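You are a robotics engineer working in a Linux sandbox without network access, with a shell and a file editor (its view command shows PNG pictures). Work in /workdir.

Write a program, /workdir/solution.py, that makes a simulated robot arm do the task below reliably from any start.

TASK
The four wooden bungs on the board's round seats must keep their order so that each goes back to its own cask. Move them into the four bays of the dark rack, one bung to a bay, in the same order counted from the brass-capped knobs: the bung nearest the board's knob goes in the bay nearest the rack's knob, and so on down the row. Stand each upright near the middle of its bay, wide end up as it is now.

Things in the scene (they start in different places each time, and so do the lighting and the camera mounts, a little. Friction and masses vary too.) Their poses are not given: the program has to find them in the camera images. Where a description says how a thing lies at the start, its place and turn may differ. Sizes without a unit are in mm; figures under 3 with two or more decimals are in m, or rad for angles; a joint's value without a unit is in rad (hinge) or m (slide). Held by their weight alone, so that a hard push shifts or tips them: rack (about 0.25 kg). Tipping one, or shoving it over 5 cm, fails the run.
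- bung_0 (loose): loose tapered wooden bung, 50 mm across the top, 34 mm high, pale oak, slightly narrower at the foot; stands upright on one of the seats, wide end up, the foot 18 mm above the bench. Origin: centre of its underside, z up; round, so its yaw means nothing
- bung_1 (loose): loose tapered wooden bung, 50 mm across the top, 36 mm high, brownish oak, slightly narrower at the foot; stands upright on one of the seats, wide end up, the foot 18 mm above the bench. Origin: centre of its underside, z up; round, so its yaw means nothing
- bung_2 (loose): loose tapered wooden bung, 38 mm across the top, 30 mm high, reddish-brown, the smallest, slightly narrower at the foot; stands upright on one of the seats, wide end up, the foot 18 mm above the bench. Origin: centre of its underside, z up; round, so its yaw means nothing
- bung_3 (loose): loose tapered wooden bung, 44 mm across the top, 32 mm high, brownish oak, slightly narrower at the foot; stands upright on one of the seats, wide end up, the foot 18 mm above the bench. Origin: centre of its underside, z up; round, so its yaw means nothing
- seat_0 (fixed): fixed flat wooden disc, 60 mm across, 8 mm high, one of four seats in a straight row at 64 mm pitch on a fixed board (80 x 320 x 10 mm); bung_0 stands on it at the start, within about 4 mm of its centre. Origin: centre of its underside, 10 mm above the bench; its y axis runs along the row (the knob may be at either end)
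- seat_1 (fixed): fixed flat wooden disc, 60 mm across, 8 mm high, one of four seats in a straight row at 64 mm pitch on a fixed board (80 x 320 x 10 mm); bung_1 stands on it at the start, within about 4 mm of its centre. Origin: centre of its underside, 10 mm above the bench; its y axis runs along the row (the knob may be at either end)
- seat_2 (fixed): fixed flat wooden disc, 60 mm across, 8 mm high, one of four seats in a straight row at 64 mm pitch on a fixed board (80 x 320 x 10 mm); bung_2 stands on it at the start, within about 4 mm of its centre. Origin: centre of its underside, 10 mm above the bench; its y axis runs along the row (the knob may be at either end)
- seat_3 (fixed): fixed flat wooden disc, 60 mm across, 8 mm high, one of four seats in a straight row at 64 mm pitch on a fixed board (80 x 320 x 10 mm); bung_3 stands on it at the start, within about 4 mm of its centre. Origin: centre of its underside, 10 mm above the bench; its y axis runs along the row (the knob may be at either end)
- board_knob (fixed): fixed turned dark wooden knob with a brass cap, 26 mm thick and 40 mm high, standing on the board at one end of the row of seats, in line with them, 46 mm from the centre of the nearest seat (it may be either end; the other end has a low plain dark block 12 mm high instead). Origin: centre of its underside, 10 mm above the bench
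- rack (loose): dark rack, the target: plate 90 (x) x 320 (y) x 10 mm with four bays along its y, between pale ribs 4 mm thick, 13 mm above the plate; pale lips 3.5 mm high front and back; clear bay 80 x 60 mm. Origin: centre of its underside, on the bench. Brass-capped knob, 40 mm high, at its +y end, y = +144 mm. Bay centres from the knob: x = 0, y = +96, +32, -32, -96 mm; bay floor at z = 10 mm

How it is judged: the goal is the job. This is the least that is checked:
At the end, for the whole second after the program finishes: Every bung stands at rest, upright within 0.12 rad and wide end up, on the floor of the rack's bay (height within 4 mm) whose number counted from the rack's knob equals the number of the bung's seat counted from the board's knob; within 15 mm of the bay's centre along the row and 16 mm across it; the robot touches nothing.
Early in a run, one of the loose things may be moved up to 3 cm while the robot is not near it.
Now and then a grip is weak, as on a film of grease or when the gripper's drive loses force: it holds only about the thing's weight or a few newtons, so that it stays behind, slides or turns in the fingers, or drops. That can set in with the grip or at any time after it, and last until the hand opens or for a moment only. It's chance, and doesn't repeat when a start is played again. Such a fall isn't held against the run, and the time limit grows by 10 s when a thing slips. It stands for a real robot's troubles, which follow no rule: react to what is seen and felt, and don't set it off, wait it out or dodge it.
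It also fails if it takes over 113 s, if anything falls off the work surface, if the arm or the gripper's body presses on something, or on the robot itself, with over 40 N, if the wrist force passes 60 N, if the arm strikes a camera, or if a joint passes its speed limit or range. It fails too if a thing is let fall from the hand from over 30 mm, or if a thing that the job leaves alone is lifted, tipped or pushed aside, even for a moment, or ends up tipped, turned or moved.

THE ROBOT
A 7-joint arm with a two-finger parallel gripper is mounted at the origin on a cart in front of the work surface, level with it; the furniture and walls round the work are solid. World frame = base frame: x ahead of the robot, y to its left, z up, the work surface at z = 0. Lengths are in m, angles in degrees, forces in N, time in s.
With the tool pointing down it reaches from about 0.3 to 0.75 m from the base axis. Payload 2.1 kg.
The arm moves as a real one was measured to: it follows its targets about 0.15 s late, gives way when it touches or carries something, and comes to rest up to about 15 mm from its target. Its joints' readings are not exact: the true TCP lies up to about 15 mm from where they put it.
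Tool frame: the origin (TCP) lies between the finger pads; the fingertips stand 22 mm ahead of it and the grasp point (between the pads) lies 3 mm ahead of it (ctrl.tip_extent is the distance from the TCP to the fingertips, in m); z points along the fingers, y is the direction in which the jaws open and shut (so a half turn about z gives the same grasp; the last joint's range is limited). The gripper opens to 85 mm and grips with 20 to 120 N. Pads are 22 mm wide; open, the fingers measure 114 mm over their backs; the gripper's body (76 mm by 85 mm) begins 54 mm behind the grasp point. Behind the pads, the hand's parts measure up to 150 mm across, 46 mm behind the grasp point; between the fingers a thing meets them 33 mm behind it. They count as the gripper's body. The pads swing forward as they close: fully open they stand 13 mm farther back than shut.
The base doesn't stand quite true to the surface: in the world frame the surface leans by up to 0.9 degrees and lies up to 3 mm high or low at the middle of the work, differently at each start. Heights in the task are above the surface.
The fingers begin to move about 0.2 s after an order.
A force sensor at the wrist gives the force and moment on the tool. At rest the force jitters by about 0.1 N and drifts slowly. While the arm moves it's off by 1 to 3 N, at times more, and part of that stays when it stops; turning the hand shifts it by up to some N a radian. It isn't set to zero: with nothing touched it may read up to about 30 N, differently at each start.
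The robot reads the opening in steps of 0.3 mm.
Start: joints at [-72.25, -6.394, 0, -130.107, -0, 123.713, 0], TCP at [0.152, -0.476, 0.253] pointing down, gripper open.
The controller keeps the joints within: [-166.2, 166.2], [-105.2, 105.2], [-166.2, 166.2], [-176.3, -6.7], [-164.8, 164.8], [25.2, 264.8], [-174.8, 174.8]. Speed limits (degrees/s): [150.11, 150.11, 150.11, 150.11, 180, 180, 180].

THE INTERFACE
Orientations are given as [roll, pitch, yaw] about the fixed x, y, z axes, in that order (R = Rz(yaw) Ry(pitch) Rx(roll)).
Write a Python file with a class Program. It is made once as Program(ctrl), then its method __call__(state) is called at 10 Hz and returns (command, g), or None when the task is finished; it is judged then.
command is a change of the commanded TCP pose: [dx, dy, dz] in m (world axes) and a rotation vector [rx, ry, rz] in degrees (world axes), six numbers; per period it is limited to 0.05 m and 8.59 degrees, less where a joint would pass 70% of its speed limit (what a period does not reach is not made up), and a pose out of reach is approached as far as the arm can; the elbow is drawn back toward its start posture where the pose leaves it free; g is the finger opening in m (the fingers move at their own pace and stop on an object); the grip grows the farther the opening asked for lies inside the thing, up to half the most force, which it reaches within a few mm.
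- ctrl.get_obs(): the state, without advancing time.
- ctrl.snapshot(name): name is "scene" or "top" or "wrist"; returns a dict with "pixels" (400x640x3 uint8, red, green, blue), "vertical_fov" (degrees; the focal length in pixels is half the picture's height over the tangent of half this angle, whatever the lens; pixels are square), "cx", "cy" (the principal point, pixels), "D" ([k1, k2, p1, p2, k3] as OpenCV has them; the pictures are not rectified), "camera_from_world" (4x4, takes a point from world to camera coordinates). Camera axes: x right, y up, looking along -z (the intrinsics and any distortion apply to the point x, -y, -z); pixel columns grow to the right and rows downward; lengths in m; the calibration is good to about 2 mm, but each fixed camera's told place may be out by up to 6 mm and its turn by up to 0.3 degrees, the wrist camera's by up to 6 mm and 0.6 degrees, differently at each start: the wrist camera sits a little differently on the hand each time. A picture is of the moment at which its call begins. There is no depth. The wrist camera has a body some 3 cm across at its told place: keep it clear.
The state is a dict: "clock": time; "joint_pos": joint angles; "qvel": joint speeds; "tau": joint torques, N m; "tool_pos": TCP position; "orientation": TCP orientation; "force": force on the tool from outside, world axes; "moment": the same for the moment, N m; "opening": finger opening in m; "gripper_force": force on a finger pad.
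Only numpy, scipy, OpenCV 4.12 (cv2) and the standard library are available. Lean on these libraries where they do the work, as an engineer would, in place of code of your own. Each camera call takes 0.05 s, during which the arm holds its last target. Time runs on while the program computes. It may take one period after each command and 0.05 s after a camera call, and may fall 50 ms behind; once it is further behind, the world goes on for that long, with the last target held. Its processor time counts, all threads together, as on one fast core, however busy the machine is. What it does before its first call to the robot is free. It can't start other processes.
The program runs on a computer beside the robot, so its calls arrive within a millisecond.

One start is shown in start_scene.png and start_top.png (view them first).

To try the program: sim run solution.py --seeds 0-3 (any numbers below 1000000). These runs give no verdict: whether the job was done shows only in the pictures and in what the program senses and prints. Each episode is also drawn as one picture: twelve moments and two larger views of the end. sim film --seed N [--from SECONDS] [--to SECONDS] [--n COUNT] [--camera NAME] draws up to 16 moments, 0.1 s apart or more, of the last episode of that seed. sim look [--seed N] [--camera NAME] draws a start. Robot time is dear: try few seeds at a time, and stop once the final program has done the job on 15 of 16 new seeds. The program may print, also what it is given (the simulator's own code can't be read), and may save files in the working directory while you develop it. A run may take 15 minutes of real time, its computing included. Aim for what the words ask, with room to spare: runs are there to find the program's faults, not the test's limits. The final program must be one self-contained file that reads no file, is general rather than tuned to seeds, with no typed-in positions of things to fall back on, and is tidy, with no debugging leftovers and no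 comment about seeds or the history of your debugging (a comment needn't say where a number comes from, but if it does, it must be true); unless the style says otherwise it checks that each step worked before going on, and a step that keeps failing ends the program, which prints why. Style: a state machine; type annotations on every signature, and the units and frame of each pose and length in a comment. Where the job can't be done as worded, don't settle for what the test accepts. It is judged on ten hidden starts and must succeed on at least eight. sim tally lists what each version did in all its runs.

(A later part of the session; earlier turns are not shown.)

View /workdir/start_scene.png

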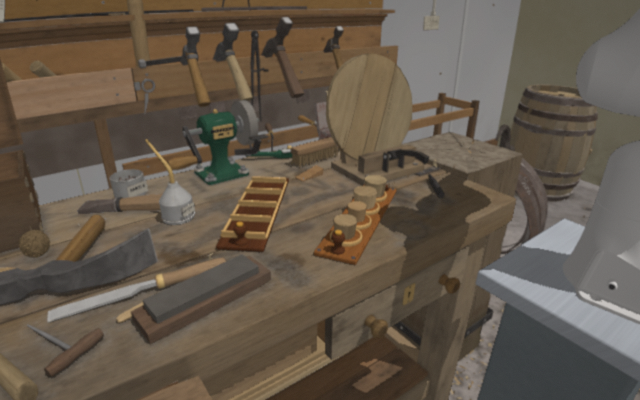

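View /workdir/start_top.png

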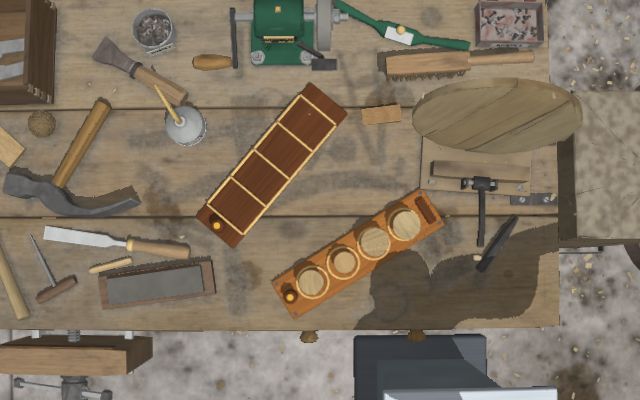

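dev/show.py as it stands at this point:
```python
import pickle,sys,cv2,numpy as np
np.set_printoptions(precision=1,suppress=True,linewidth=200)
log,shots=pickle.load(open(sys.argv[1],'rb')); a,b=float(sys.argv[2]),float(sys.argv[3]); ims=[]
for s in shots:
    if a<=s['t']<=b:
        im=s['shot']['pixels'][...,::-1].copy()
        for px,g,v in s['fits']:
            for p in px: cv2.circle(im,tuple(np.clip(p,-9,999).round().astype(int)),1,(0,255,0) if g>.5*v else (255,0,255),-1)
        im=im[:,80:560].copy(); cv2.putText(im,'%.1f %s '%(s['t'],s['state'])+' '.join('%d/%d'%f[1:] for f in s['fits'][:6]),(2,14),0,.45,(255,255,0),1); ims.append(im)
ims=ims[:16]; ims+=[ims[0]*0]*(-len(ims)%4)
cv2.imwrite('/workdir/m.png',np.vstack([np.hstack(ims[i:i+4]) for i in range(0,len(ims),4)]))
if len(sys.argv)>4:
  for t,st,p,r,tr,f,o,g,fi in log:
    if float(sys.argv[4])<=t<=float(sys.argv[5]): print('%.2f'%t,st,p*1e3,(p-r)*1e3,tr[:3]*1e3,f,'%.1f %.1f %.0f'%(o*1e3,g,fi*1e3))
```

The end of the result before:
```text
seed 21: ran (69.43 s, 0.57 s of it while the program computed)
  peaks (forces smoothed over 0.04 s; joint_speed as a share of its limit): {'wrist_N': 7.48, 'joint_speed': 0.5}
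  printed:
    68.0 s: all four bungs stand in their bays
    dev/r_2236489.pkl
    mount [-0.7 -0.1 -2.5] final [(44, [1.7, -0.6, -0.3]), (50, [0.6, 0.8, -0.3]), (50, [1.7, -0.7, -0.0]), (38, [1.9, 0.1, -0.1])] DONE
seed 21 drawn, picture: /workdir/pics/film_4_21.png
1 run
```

```bash
cd /workdir; python3 dev/show.py dev/r_2236489.pkl 0 38 11 24.5 | tr -s ' '
```

View /workdir/m.png

View /workdir/pics/film_4_21.png

```text
11.09 GRASP [411.3 122.4 49.4] [0.2 0.6 0.2] [-4.4 -1.8 5.1] [-3. 3. -0.1] 85.1 0.0 32
11.19 GRASP [411.2 122.1 49.5] [0.1 0.3 0.3] [-4.4 -1.9 5.1] [-3.1 3. -0.4] 85.1 0.0 32
11.29 GRASP [411.2 121.9 49.5] [0.1 0.1 0.3] [-4.4 -2. 5.1] [-3. 3. -0.4] 72.9 0.0 32
11.39 GRASP [411.2 121.8 49.5] [0.2 0. 0.3] [-4.5 -2. 5.1] [-2.8 3.1 -0.2] 58.6 0.0 32
11.49 GRASP [411.2 121.8 49.5] [0.2 0. 0.3] [-4.5 -2. 5.1] [-3.1 3.1 -0.3] 43.4 0.0 32
11.59 GRASP [412. 122.1 51. ] [0.9 0.3 1.8] [-4.7 -2. 5.1] [-3. 3.4 -0.2] 40.3 60.3 32
11.69 LIFT [411.4 122. 50.8] [ 0.4 0.1 -1.7] [-4.8 -2.1 4.7] [-2.9 3.3 -1. ] 40.3 60.4 32
11.79 LIFT [410.9 121.8 50.5] [ -0.1 -0.1 -10.3] [-4.8 -2.1 4.3] [-3.1 2.8 -0.6] 41.7 17.5 32
11.89 LIFT [410.8 121.8 50.6] [ -0.2 -0.3 -20.9] [-4.7 -2.1 4.4] [-3.1 2.8 -1.2] 41.7 13.8 32
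11.99 LIFT [410.7 121.8 53. ] [ -0.3 -0.4 -29.3] [-4.6 -2.1 5.4] [-3.3 3.2 -1.3] 41.7 13.7 32
12.09 LIFT [411.1 121.9 60.3] [ 0.2 -0.4 -30.3] [-4.7 -2. 7. ] [-3.2 3.1 -0.9] 41.7 13.7 32
12.19 LIFT [412.3 122.2 72.2] [ 1.4 -0.1 -21.7] [-4.8 -2. 7.5] [-3.6 3.6 -1.2] 41.7 13.7 32
12.29 LIFT [412.8 122.3 85.6] [ 1.9 0. -8.3] [-4.9 -2.1 7.6] [-2.8 2.9 0.1] 41.7 13.7 32
12.39 LIFT [412.2 122.1 96.3] [ 1.3 -0.2 2.3] [-5.3 -2. 6.6] [-2.5 2.7 0.5] 41.7 13.7 32
12.49 LIFT [411.5 121.9 101.2] [ 0.6 -0.4 7.2] [-5.4 -1.9 4.8] [-3.3 3. 0.1] 41.7 13.7 32
12.59 LIFT [410.5 121.6 100.9] [-0.4 -0.7 7. ] [-5.3 -1.7 3. ] [-2.6 3. -0.5] 41.7 13.7 32
12.69 LIFT [408.6 121. 99.6] [-2.3 -1.3 5.7] [-4.7 -1.4 1.6] [-3.6 3.3 -0.8] 41.7 13.7 32
12.79 LIFT [407.5 120.7 98.3] [-3.4 -1.6 4.3] [-3.9 -1. 0.5] [-3.2 3.4 -0.6] 41.7 13.7 32
12.89 LIFT [406.7 120.5 96.9] [-4.2 -1.8 2.9] [-2.8 -0.5 -0.2] [-3.1 2.7 -0.5] 41.7 13.7 32
12.99 LIFT [405.9 120.3 95.5] [-5. -2. 1.5] [-1.6 -0. -0.6] [-3.2 2.7 -0.5] 41.7 13.7 32
13.09 LIFT [405.4 120.2 94.4] [-5.5 -2.2 0.5] [-0.2 0.5 -0.7] [-3. 3.1 -0.7] 41.7 13.7 32
13.19 LIFT [405.1 120.1 93.9] [-5.8 -2.2 -0. ] [ 1.2 1.1 -0.7] [-3.2 2.8 -0.6] 41.7 13.7 32
13.29 LIFT [405.7 120.4 94. ] [-5.2 -1.9 0.1] [ 2.5 1.5 -0.7] [-3.3 2.9 -0.5] 41.7 13.7 32
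13.39 CARRY [407. 120.8 94.3] [-4.8 -3.5 0.4] [ 3.5 1.9 -0.8] [-3.1 3.4 -0.5] 41.7 13.7 32
13.54 CARRY [408.7 121.4 94.5] [-5.4 -8.6 0.5] [ 4.1 2.2 -0.9] [-2.9 2.7 -0.6] 41.7 13.7 32
13.64 CARRY [409.7 122.3 94.5] [ -8.3 -16.6 0.4] [ 4.6 2.7 -1.1] [-3.3 2.1 -0.5] 41.7 13.7 32
13.74 CARRY [411.7 125.5 94.9] [-11.3 -25.2 0.8] [ 5.1 3.4 -1.3] [-3.8 1.9 -0.7] 41.7 13.7 32
13.84 CARRY [415.2 132.4 95.7] [-13.8 -32.6 1.6] [ 5.3 4. -1.7] [-3.9 2.8 -1.2] 41.7 13.7 32
13.94 CARRY [420.2 143.5 96.5] [-15.8 -38. 2.4] [ 5.3 4.2 -1.9] [-2.8 2.5 -0.7] 41.7 13.7 32
14.04 CARRY [426.2 158.3 97. ] [-17.6 -41.4 2.7] [ 5.3 4.2 -2.1] [-2.7 3.1 -1.7] 41.7 13.7 32
14.14 CARRY [433.3 175.5 96.9] [-18.8 -43.8 2.6] [ 5.3 4.1 -2.4] [-2.7 1.7 0. ] 41.7 13.7 32
14.24 CARRY [441.5 194.2 96.6] [-19.3 -45.6 2.2] [ 5.2 3.9 -2.6] [-3.7 2.8 0.5] 41.7 13.7 32
14.34 CARRY [449.9 214. 96.1] [-19.9 -46.9 1.7] [ 5.1 3.6 -2.7] [-3.4 3. -1. ] 41.7 13.7 32
14.44 CARRY [458. 234.3 96. ] [-20.8 -47.9 1.4] [ 5. 3.3 -2.8] [-3.1 2. -1.7] 41.7 13.7 32
14.54 CARRY [466.5 255.2 96.2] [-21.3 -48.1 1.5] [ 4.9 3. -3. ] [-3.6 3.1 -0.2] 41.7 13.7 32
14.64 CARRY [475.1 276.3 96.4] [-21.4 -47.6 1.7] [ 4.9 2.7 -3.1] [-3.2 3. -1.2] 41.7 13.7 32
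14.74 CARRY [483.8 297.2 96.4] [-21.1 -46.2 1.6] [ 4.9 2.4 -3.3] [-3. 1.7 -0.7] 41.7 13.7 32
14.84 CARRY [492.3 317.6 96.1] [-20.3 -44. 1.2] [ 4.9 2.2 -3.4] [-4.3 4.1 -0.3] 41.7 13.7 32
14.94 CARRY [500.6 337.2 95.6] [-18.9 -40.9 0.7] [ 5. 2. -3.4] [-3.5 4.5 -0.3] 41.7 13.7 32
15.04 CARRY [508.6 355.7 95.1] [-17.1 -36.7 0.1] [ 5. 1.8 -3.5] [-3.1 3. -0.4] 41.7 13.7 32
15.14 CARRY [516.1 372.7 94.5] [-14.7 -31.6 -0.5] [ 5. 1.6 -3.4] [-3.3 3.8 -0.2] 41.7 13.7 32
15.24 CARRY [522.7 387.9 94. ] [-11.8 -25.3 -1.1] [ 5.1 1.5 -3.4] [-3.5 3.7 -0.7] 41.7 13.7 32
15.34 CARRY [528.5 400.9 93.4] [ -8.4 -17.9 -1.7] [ 5.1 1.3 -3.2] [-3.1 3.3 -1.5] 41.7 13.7 32
15.44 CARRY [533.3 411.3 92.8] [-4.4 -9.4 -2.3] [ 5. 1.1 -3. ] [-2.4 2.6 -0.9] 41.7 13.7 32
15.54 CARRY [537. 418.9 92. ] [-0.7 -1.9 -3. ] [ 4.9 0.9 -2.8] [-2.3 3.6 -0.9] 41.7 13.7 32
15.64 CARRY [539.4 423.2 91.3] [ 1.7 2.4 -3.8] [ 4.4 0.1 -1.9] [-2.9 3.4 -0.3] 41.7 13.7 32
15.74 CARRY [540.8 424.2 90.7] [ 3.1 3.4 -4.3] [ 3.6 -0.7 -0.8] [-2.5 3.3 -0.3] 41.7 13.7 32
15.84 CARRY [541.7 423.4 90.7] [ 3.9 2.6 -4.3] [ 2.7 -1.4 0.3] [-2.8 3.2 -0.3] 41.7 13.7 32
15.94 CARRY [542.2 422.7 90.7] [ 4.4 2. -4.4] [ 1.5 -1.9 1.4] [-3.3 2.9 -0.7] 41.7 13.7 32
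16.04 CARRY [542.2 422.6 90.6] [ 4.5 1.8 -4.5] [ 0.4 -2.4 2.5] [-3. 3.2 -0.6] 41.7 13.7 32
16.14 CARRY [542.1 422.8 90.5] [ 4.4 2. -4.5] [-0.7 -2.9 3.7] [-3. 3. -0.6] 41.7 13.7 32
16.24 CARRY [542.1 423. 91.1] [ 4.4 2.3 -4. ] [-1.8 -3.4 4.7] [-3. 3.3 -1. ] 41.7 13.7 32
16.34 CARRY [542.5 423.3 92.3] [ 4.7 2.5 -2.7] [-3. -4.1 5.4] [-3. 3.2 -1.1] 41.7 13.7 32
16.44 CARRY [543. 423.5 93.9] [ 5.2 2.7 -1.2] [-4.3 -4.7 5.7] [-3.2 3.2 -0.9] 41.7 13.7 32
16.54 CARRY [542.9 423.1 94.9] [ 5.1 2.3 -0.2] [-5.5 -5.3 5.7] [-3.2 3. -0.8] 41.7 13.7 32
16.64 CARRY [541.9 422. 95.2] [4.1 1.2 0.1] [-6.6 -5.6 5.7] [-3.3 3.1 -0.4] 41.7 13.7 32
16.74 LOWER [540.4 420.7 95.3] [ 2.9 -0.5 3.8] [-7.2 -5.6 5.6] [-3.4 2.9 -0.4] 41.7 13.7 32
16.89 LOWER [538.2 419.3 95.4] [ 1.2 -2.8 12.5] [-7.4 -5.3 5.5] [-3.2 2.9 -0.5] 41.7 13.7 32
16.99 LOWER [536.7 418.6 94.5] [ 0.3 -4.7 21.8] [-7.1 -4.6 4.7] [-2.6 3.1 0.1] 41.7 13.7 32
17.09 LOWER [533.1 417. 90.9] [-2.7 -7.3 26.7] [-6.1 -3.4 3.3] [-2.9 3.3 0.1] 41.7 13.7 32
17.19 LOWER [528.6 415.4 84.2] [-7. -9.3 23.6] [-4.1 -1.6 1.6] [-2.3 2.7 0.4] 41.7 13.7 32
17.29 LOWER [526.7 416.3 74.6] [-8.9 -8.5 13.9] [-1.8 0.3 -0. ] [-3.5 3.2 -0.7] 41.7 13.7 32
17.39 LOWER [526.8 417.9 64.6] [-8.9 -6.8 3.9] [ 0.5 2. -0.6] [-3.9 2.5 -1.7] 41.7 13.7 32
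17.49 LOWER [527.9 419.1 58.4] [-7.7 -5.7 -2.2] [ 2.4 3.4 -0. ] [-2.6 3. -1.8] 41.7 13.7 32
17.59 LOWER [530.2 420.2 57.8] [-5.4 -4.5 -2.8] [3.7 4.5 0.7] [-3.4 2.7 -0.9] 41.7 13.7 32
17.69 LOWER [532.8 421.8 60.2] [-2.8 -2.9 -0.4] [4.4 5.2 0.8] [-3. 2.7 -0.7] 41.7 13.7 32
17.79 LOWER [534.8 423.4 62.4] [-0.8 -1.3 1.8] [4.6 5.6 0.3] [-3.4 2.7 -0.5] 41.7 13.7 32
17.89 LOWER [535.7 424.5 63. ] [ 0.1 -0.3 2.4] [ 4.6 5.6 -0.3] [-3.3 3.1 -0.5] 41.7 13.7 32
17.99 LOWER [535.8 425. 62.4] [0.2 0.2 1.7] [ 4.5 5.6 -0.7] [-3.1 2.8 -0.7] 41.7 13.7 32
18.09 LOWER [535.8 425.1 61.3] [ 1.2 -0.2 4.7] [ 4.5 5.5 -0.7] [-3.3 2.9 -0.6] 41.7 13.7 32
18.24 LOWER [535.7 425. 60.2] [ 1.1 -0.3 7.6] [ 4.5 5.4 -0.7] [-3.4 2.8 -0.3] 41.7 13.7 32
18.34 LOWER [535.2 425.1 59. ] [ 0.6 -0.2 10.4] [ 4.3 5.5 -0.7] [-3.5 2.8 -0.2] 41.7 13.7 32
18.44 LOWER [534.5 425.5 55.7] [-0. 0.2 11.1] [ 4.3 5.4 -0.7] [-3.4 3.4 -0.5] 41.7 13.7 32
18.54 LOWER [534.2 425.6 50.9] [-0.4 0.3 7.8] [ 4.4 5.4 -0.7] [-2.7 3.2 -0.4] 41.7 13.7 32
18.64 LOWER [534.2 425.5 45.9] [-0.4 0.3 4.3] [ 4.5 5.3 -0.7] [-3.8 3.4 -0.2] 41.7 13.7 32
18.74 LOWER [534.4 425.4 42.4] [-0.1 0.2 2.2] [ 4.5 5.2 -0.7] [-3.1 3.6 -1. ] 41.7 13.7 32
18.84 LOWER [534.8 425.4 40.8] [0.2 0.2 2.2] [ 4.5 5.2 -0.7] [-3.1 3. -0.7] 41.7 13.7 32
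18.94 LOWER [535. 425.5 40.3] [0.4 0.2 3.2] [ 4.4 5.2 -0.7] [-3.2 3. -0.6] 41.7 13.7 32
19.04 LOWER [535. 425.6 39.9] [0.4 0.3 4.3] [ 4.3 5.1 -0.7] [-3.3 2.7 1.2] 41.7 13.7 32
19.14 LOWER [535.1 425.6 39.5] [0.5 0.4 5.4] [ 4.2 5. -0.7] [-3.4 2.8 1. ] 41.7 13.7 32
19.24 LOWER [535.1 425.7 38.6] [0.5 0.4 5.9] [ 4.1 4.9 -0.7] [-3.1 3.1 1.4] 41.7 13.8 32
19.34 LOWER [535.1 425.7 37. ] [0.5 0.5 2.3] [ 3.9 4.8 -0.7] [-3.4 2.9 1.7] 41.7 14.0 32
19.44 RELEASE [535. 425.8 35.2] [0.4 0.5 0.6] [ 3.8 4.6 -0.7] [-2.7 2.8 1.1] 41.7 13.7 66
19.54 RELEASE [535.3 426. 35. ] [0.7 0.7 0.4] [ 3.7 4.5 -0.7] [-3.4 2.9 0.3] 42.0 12.0 66
19.64 RELEASE [535.3 426. 35. ] [0.7 0.7 0.4] [ 3.5 4.3 -0.7] [-3.2 2.8 0.4] 42.0 12.0 66
19.74 RELEASE [535.3 425.9 34.9] [0.7 0.6 0.3] [ 3.3 4.1 -0.7] [-2.7 3. -0.1] 55.3 0.0 66
19.84 RELEASE [535.3 425.9 34.9] [0.7 0.6 0.3] [ 3.1 4. -0.7] [-2.9 3. -0. ] 65.8 0.0 66
19.94 RELEASE [535.3 425.8 34.9] [ 0.7 0.6 -3.5] [ 3. 3.8 -0.8] [-3. 2.9 -0.1] 66.1 0.0 66
20.04 RELEASE [535.3 425.8 34.9] [ 0.7 0.6 -13.2] [ 2.8 3.7 -0.8] [-3.1 2.8 -0.2] 66.1 0.0 66
20.14 RELEASE [535.3 426. 35. ] [ 0.8 0.7 -26.4] [ 2.6 3.5 -0.4] [-3.2 2.7 -0.4] 66.1 0.0 66
20.24 RELEASE [537. 427.4 37.5] [ 2.5 2.1 -38.4] [2. 3. 1.2] [-3.5 2.4 -1.2] 66.1 0.0 66
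20.34 RELEASE [540.7 430.3 46.5] [ 6.1 5. -42.7] [1.5 2.6 1.9] [-3. 3.2 -1. ] 66.1 0.0 66
20.44 RELEASE [544.1 432.9 61.6] [ 9.5 7.6 -37.3] [0.7 2. 2.5] [-2.7 2.7 -0.7] 66.1 0.1 66
20.54 RELEASE [544.7 433.2 79.4] [ 10.1 7.9 -23.3] [-0.1 1.4 2.8] [-2.2 2.8 0.5] 66.1 0.0 66
20.64 RELEASE [543.6 432.2 95.1] [ 9. 7. -7.6] [-0.8 0.8 2.8] [-2.7 2.5 0.1] 66.1 0.0 66
20.74 RELEASE [541.8 430.9 104.3] [7.3 5.6 1.7] [-1.4 0.4 2.5] [-2.8 2.3 0.8] 66.1 0.0 66
20.84 AIM [540.3 429.6 106. ] [7.8 8. 3.3] [-2.8 -0.7 1.7] [-2.8 3.3 -0. ] 66.1 0.0 85
20.99 AIM [538.3 427.8 104.1] [11.6 16.1 1.6] [-3.8 -1.4 1.3] [-2.8 3.3 -0.3] 66.1 0.0 85
21.09 AIM [537.4 426.3 102.4] [19.6 30. 0.2] [-5. -2.6 1.4] [-2.5 4.1 0.3] 66.1 0.0 85
21.19 AIM [534.3 420.4 98.5] [27.8 43.9 -3.5] [-6.5 -4.1 2.4] [-1.7 4.3 -0.3] 78.3 0.0 85
21.29 AIM [527.3 407.5 94.8] [34.1 53.9 -6.8] [-6.9 -4.4 3. ] [-1.9 4.9 -0.5] 85.1 0.0 85
21.39 AIM [517.8 389.1 94.1] [39. 60.6 -7.2] [-7.4 -4.7 3.6] [-3.6 4.4 0.4] 85.1 0.0 85
21.49 AIM [506.1 366.8 95.3] [42.4 64.5 -5.6] [-8. -4.9 4.1] [-3.2 2.7 -0.1] 85.1 0.0 85
21.59 AIM [492. 340.9 96.6] [43.4 64.7 -4. ] [-8.5 -5. 4.5] [-4.8 3.1 0.4] 85.1 0.0 85
21.69 AIM [476. 312.9 97. ] [41.8 61.9 -3.2] [-8.9 -4.9 4.9] [-4.2 4.9 0.5] 85.1 0.0 85
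21.79 AIM [458.8 284.7 96.8] [37.9 56.6 -3. ] [-9.2 -4.7 5.2] [-2.8 3.8 -0.2] 85.1 0.0 85
21.89 AIM [441.7 257.6 96.8] [32.2 49.2 -2.8] [-9.3 -4.3 5.4] [-2.1 4.3 -0.4] 85.1 0.0 85
21.99 AIM [425.7 232.7 97. ] [25. 39.7 -2.3] [-9.2 -3.8 5.7] [-3.6 3.6 -1.9] 85.1 0.0 85
22.09 AIM [411.4 211.1 97.6] [16.5 28.2 -1.6] [-8.9 -3.3 5.9] [-3.7 1.8 0.2] 85.1 0.0 85
22.19 AIM [399.4 194. 98.5] [ 6.6 14.6 -0.6] [-8.5 -2.9 5.9] [-5.1 1.7 0.1] 85.1 0.0 85
22.29 AIM [390.5 182.1 99.8] [-2.3 2.7 0.6] [-7.9 -2.4 5.9] [-3. 2.7 -1.2] 85.1 0.0 85
22.39 AIM [385.2 176.2 101.4] [-7.6 -3.1 2.2] [-7.3 -2. 5.7] [-3.8 2.4 -0.5] 85.1 0.0 85
22.49 AIM [383.6 175.3 102.9] [-9.2 -4.1 3.8] [-5. -1. 4.8] [-3.1 2.5 -0.4] 85.1 0.0 85
22.59 AIM [384.1 175.6 103.5] [-8.7 -3.8 4.4] [-2.8 -0.1 3.7] [-3.1 3. -0.4] 85.1 0.0 85
22.69 AIM [384.5 176.1 103.7] [-8.3 -3.3 4.5] [-0.7 0.7 2.5] [-3. 2.7 -0.5] 85.1 0.0 85
22.79 AIM [384.7 176.9 103.9] [-8.1 -2.5 4.7] [1.3 1.3 1.4] [-3.2 3. -0.1] 85.1 0.0 85
22.89 AIM [385. 177.8 103.8] [-7.8 -1.6 4.7] [3.3 1.7 0.2] [-3.4 3. -0.4] 85.1 0.0 85
22.99 AIM [386.3 178.6 103.4] [-6.5 -0.8 4.3] [ 4.9 1.9 -0.9] [-3.4 2.6 -0.4] 85.1 0.0 85
23.09 AIM [388.4 179.3 102.4] [-4.4 -0.1 3.3] [ 6. 2. -1.7] [-3.4 2.8 0.2] 85.1 0.0 85
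23.19 GRASP [390.4 179.8 101. ] [-2.4 0.3 3.6] [ 6.6 1.9 -2.2] [-3.1 2.9 0.1] 85.1 0.0 85
23.34 GRASP [392.8 180.1 98.8] [-0.2 0.5 6.1] [ 6.6 1.7 -2.1] [-3.2 2.9 -0.3] 85.1 0.0 85
23.44 GRASP [393.4 180.1 97.4] [ 0.2 0.3 11.5] [ 6.5 1.5 -2.1] [-2.7 3.4 0.1] 85.1 0.0 85
23.54 GRASP [393.2 179.8 95. ] [-0.2 -0.3 17.2] [ 6.4 1.4 -2.4] [-3.3 3.1 1. ] 85.1 0.0 85
23.64 GRASP [393. 179.6 90.6] [-0.7 -0.7 21.2] [ 6.4 1.5 -2.8] [-3.7 3.2 -0. ] 85.1 0.0 85
23.74 GRASP [393. 179.5 83.6] [-1. -1.1 22.3] [ 6.5 1.6 -3.3] [-3.2 2.6 0. ] 85.1 0.0 85
23.84 GRASP [392.8 179.3 74.7] [-1.4 -1.4 20.1] [ 6.7 1.8 -3.7] [-3.5 3.3 -0.5] 85.1 0.0 85
23.94 GRASP [392.6 179.2 65. ] [-1.7 -1.7 15.2] [ 7. 2.1 -3.7] [-2.8 2.7 -0.6] 85.1 0.0 85
24.04 GRASP [393. 179.3 56.3] [-1.4 -1.6 8.2] [ 7.3 2.4 -3.4] [-3. 2.8 -0.5] 85.1 0.0 85
24.14 GRASP [394. 179.8 49.6] [-0.4 -1.1 1.5] [ 7.4 2.7 -2.8] [-2.9 3. -0.8] 85.1 0.0 85
24.24 GRASP [395.2 180.5 45.5] [ 0.9 -0.4 -2.5] [ 7.1 2.8 -2. ] [-3.1 3.3 -1. ] 85.1 0.0 85
24.34 GRASP [396.4 181.2 44.5] [ 2.1 0.2 -3.6] [ 6.6 2.8 -1.1] [-3.1 3.5 -0.6] 85.1 0.0 85
24.44 GRASP [397.5 181.8 45.1] [ 3.1 0.9 -3. ] [ 5.8 2.5 -0.3] [-3.1 3. -0.3] 85.1 0.0 85
```

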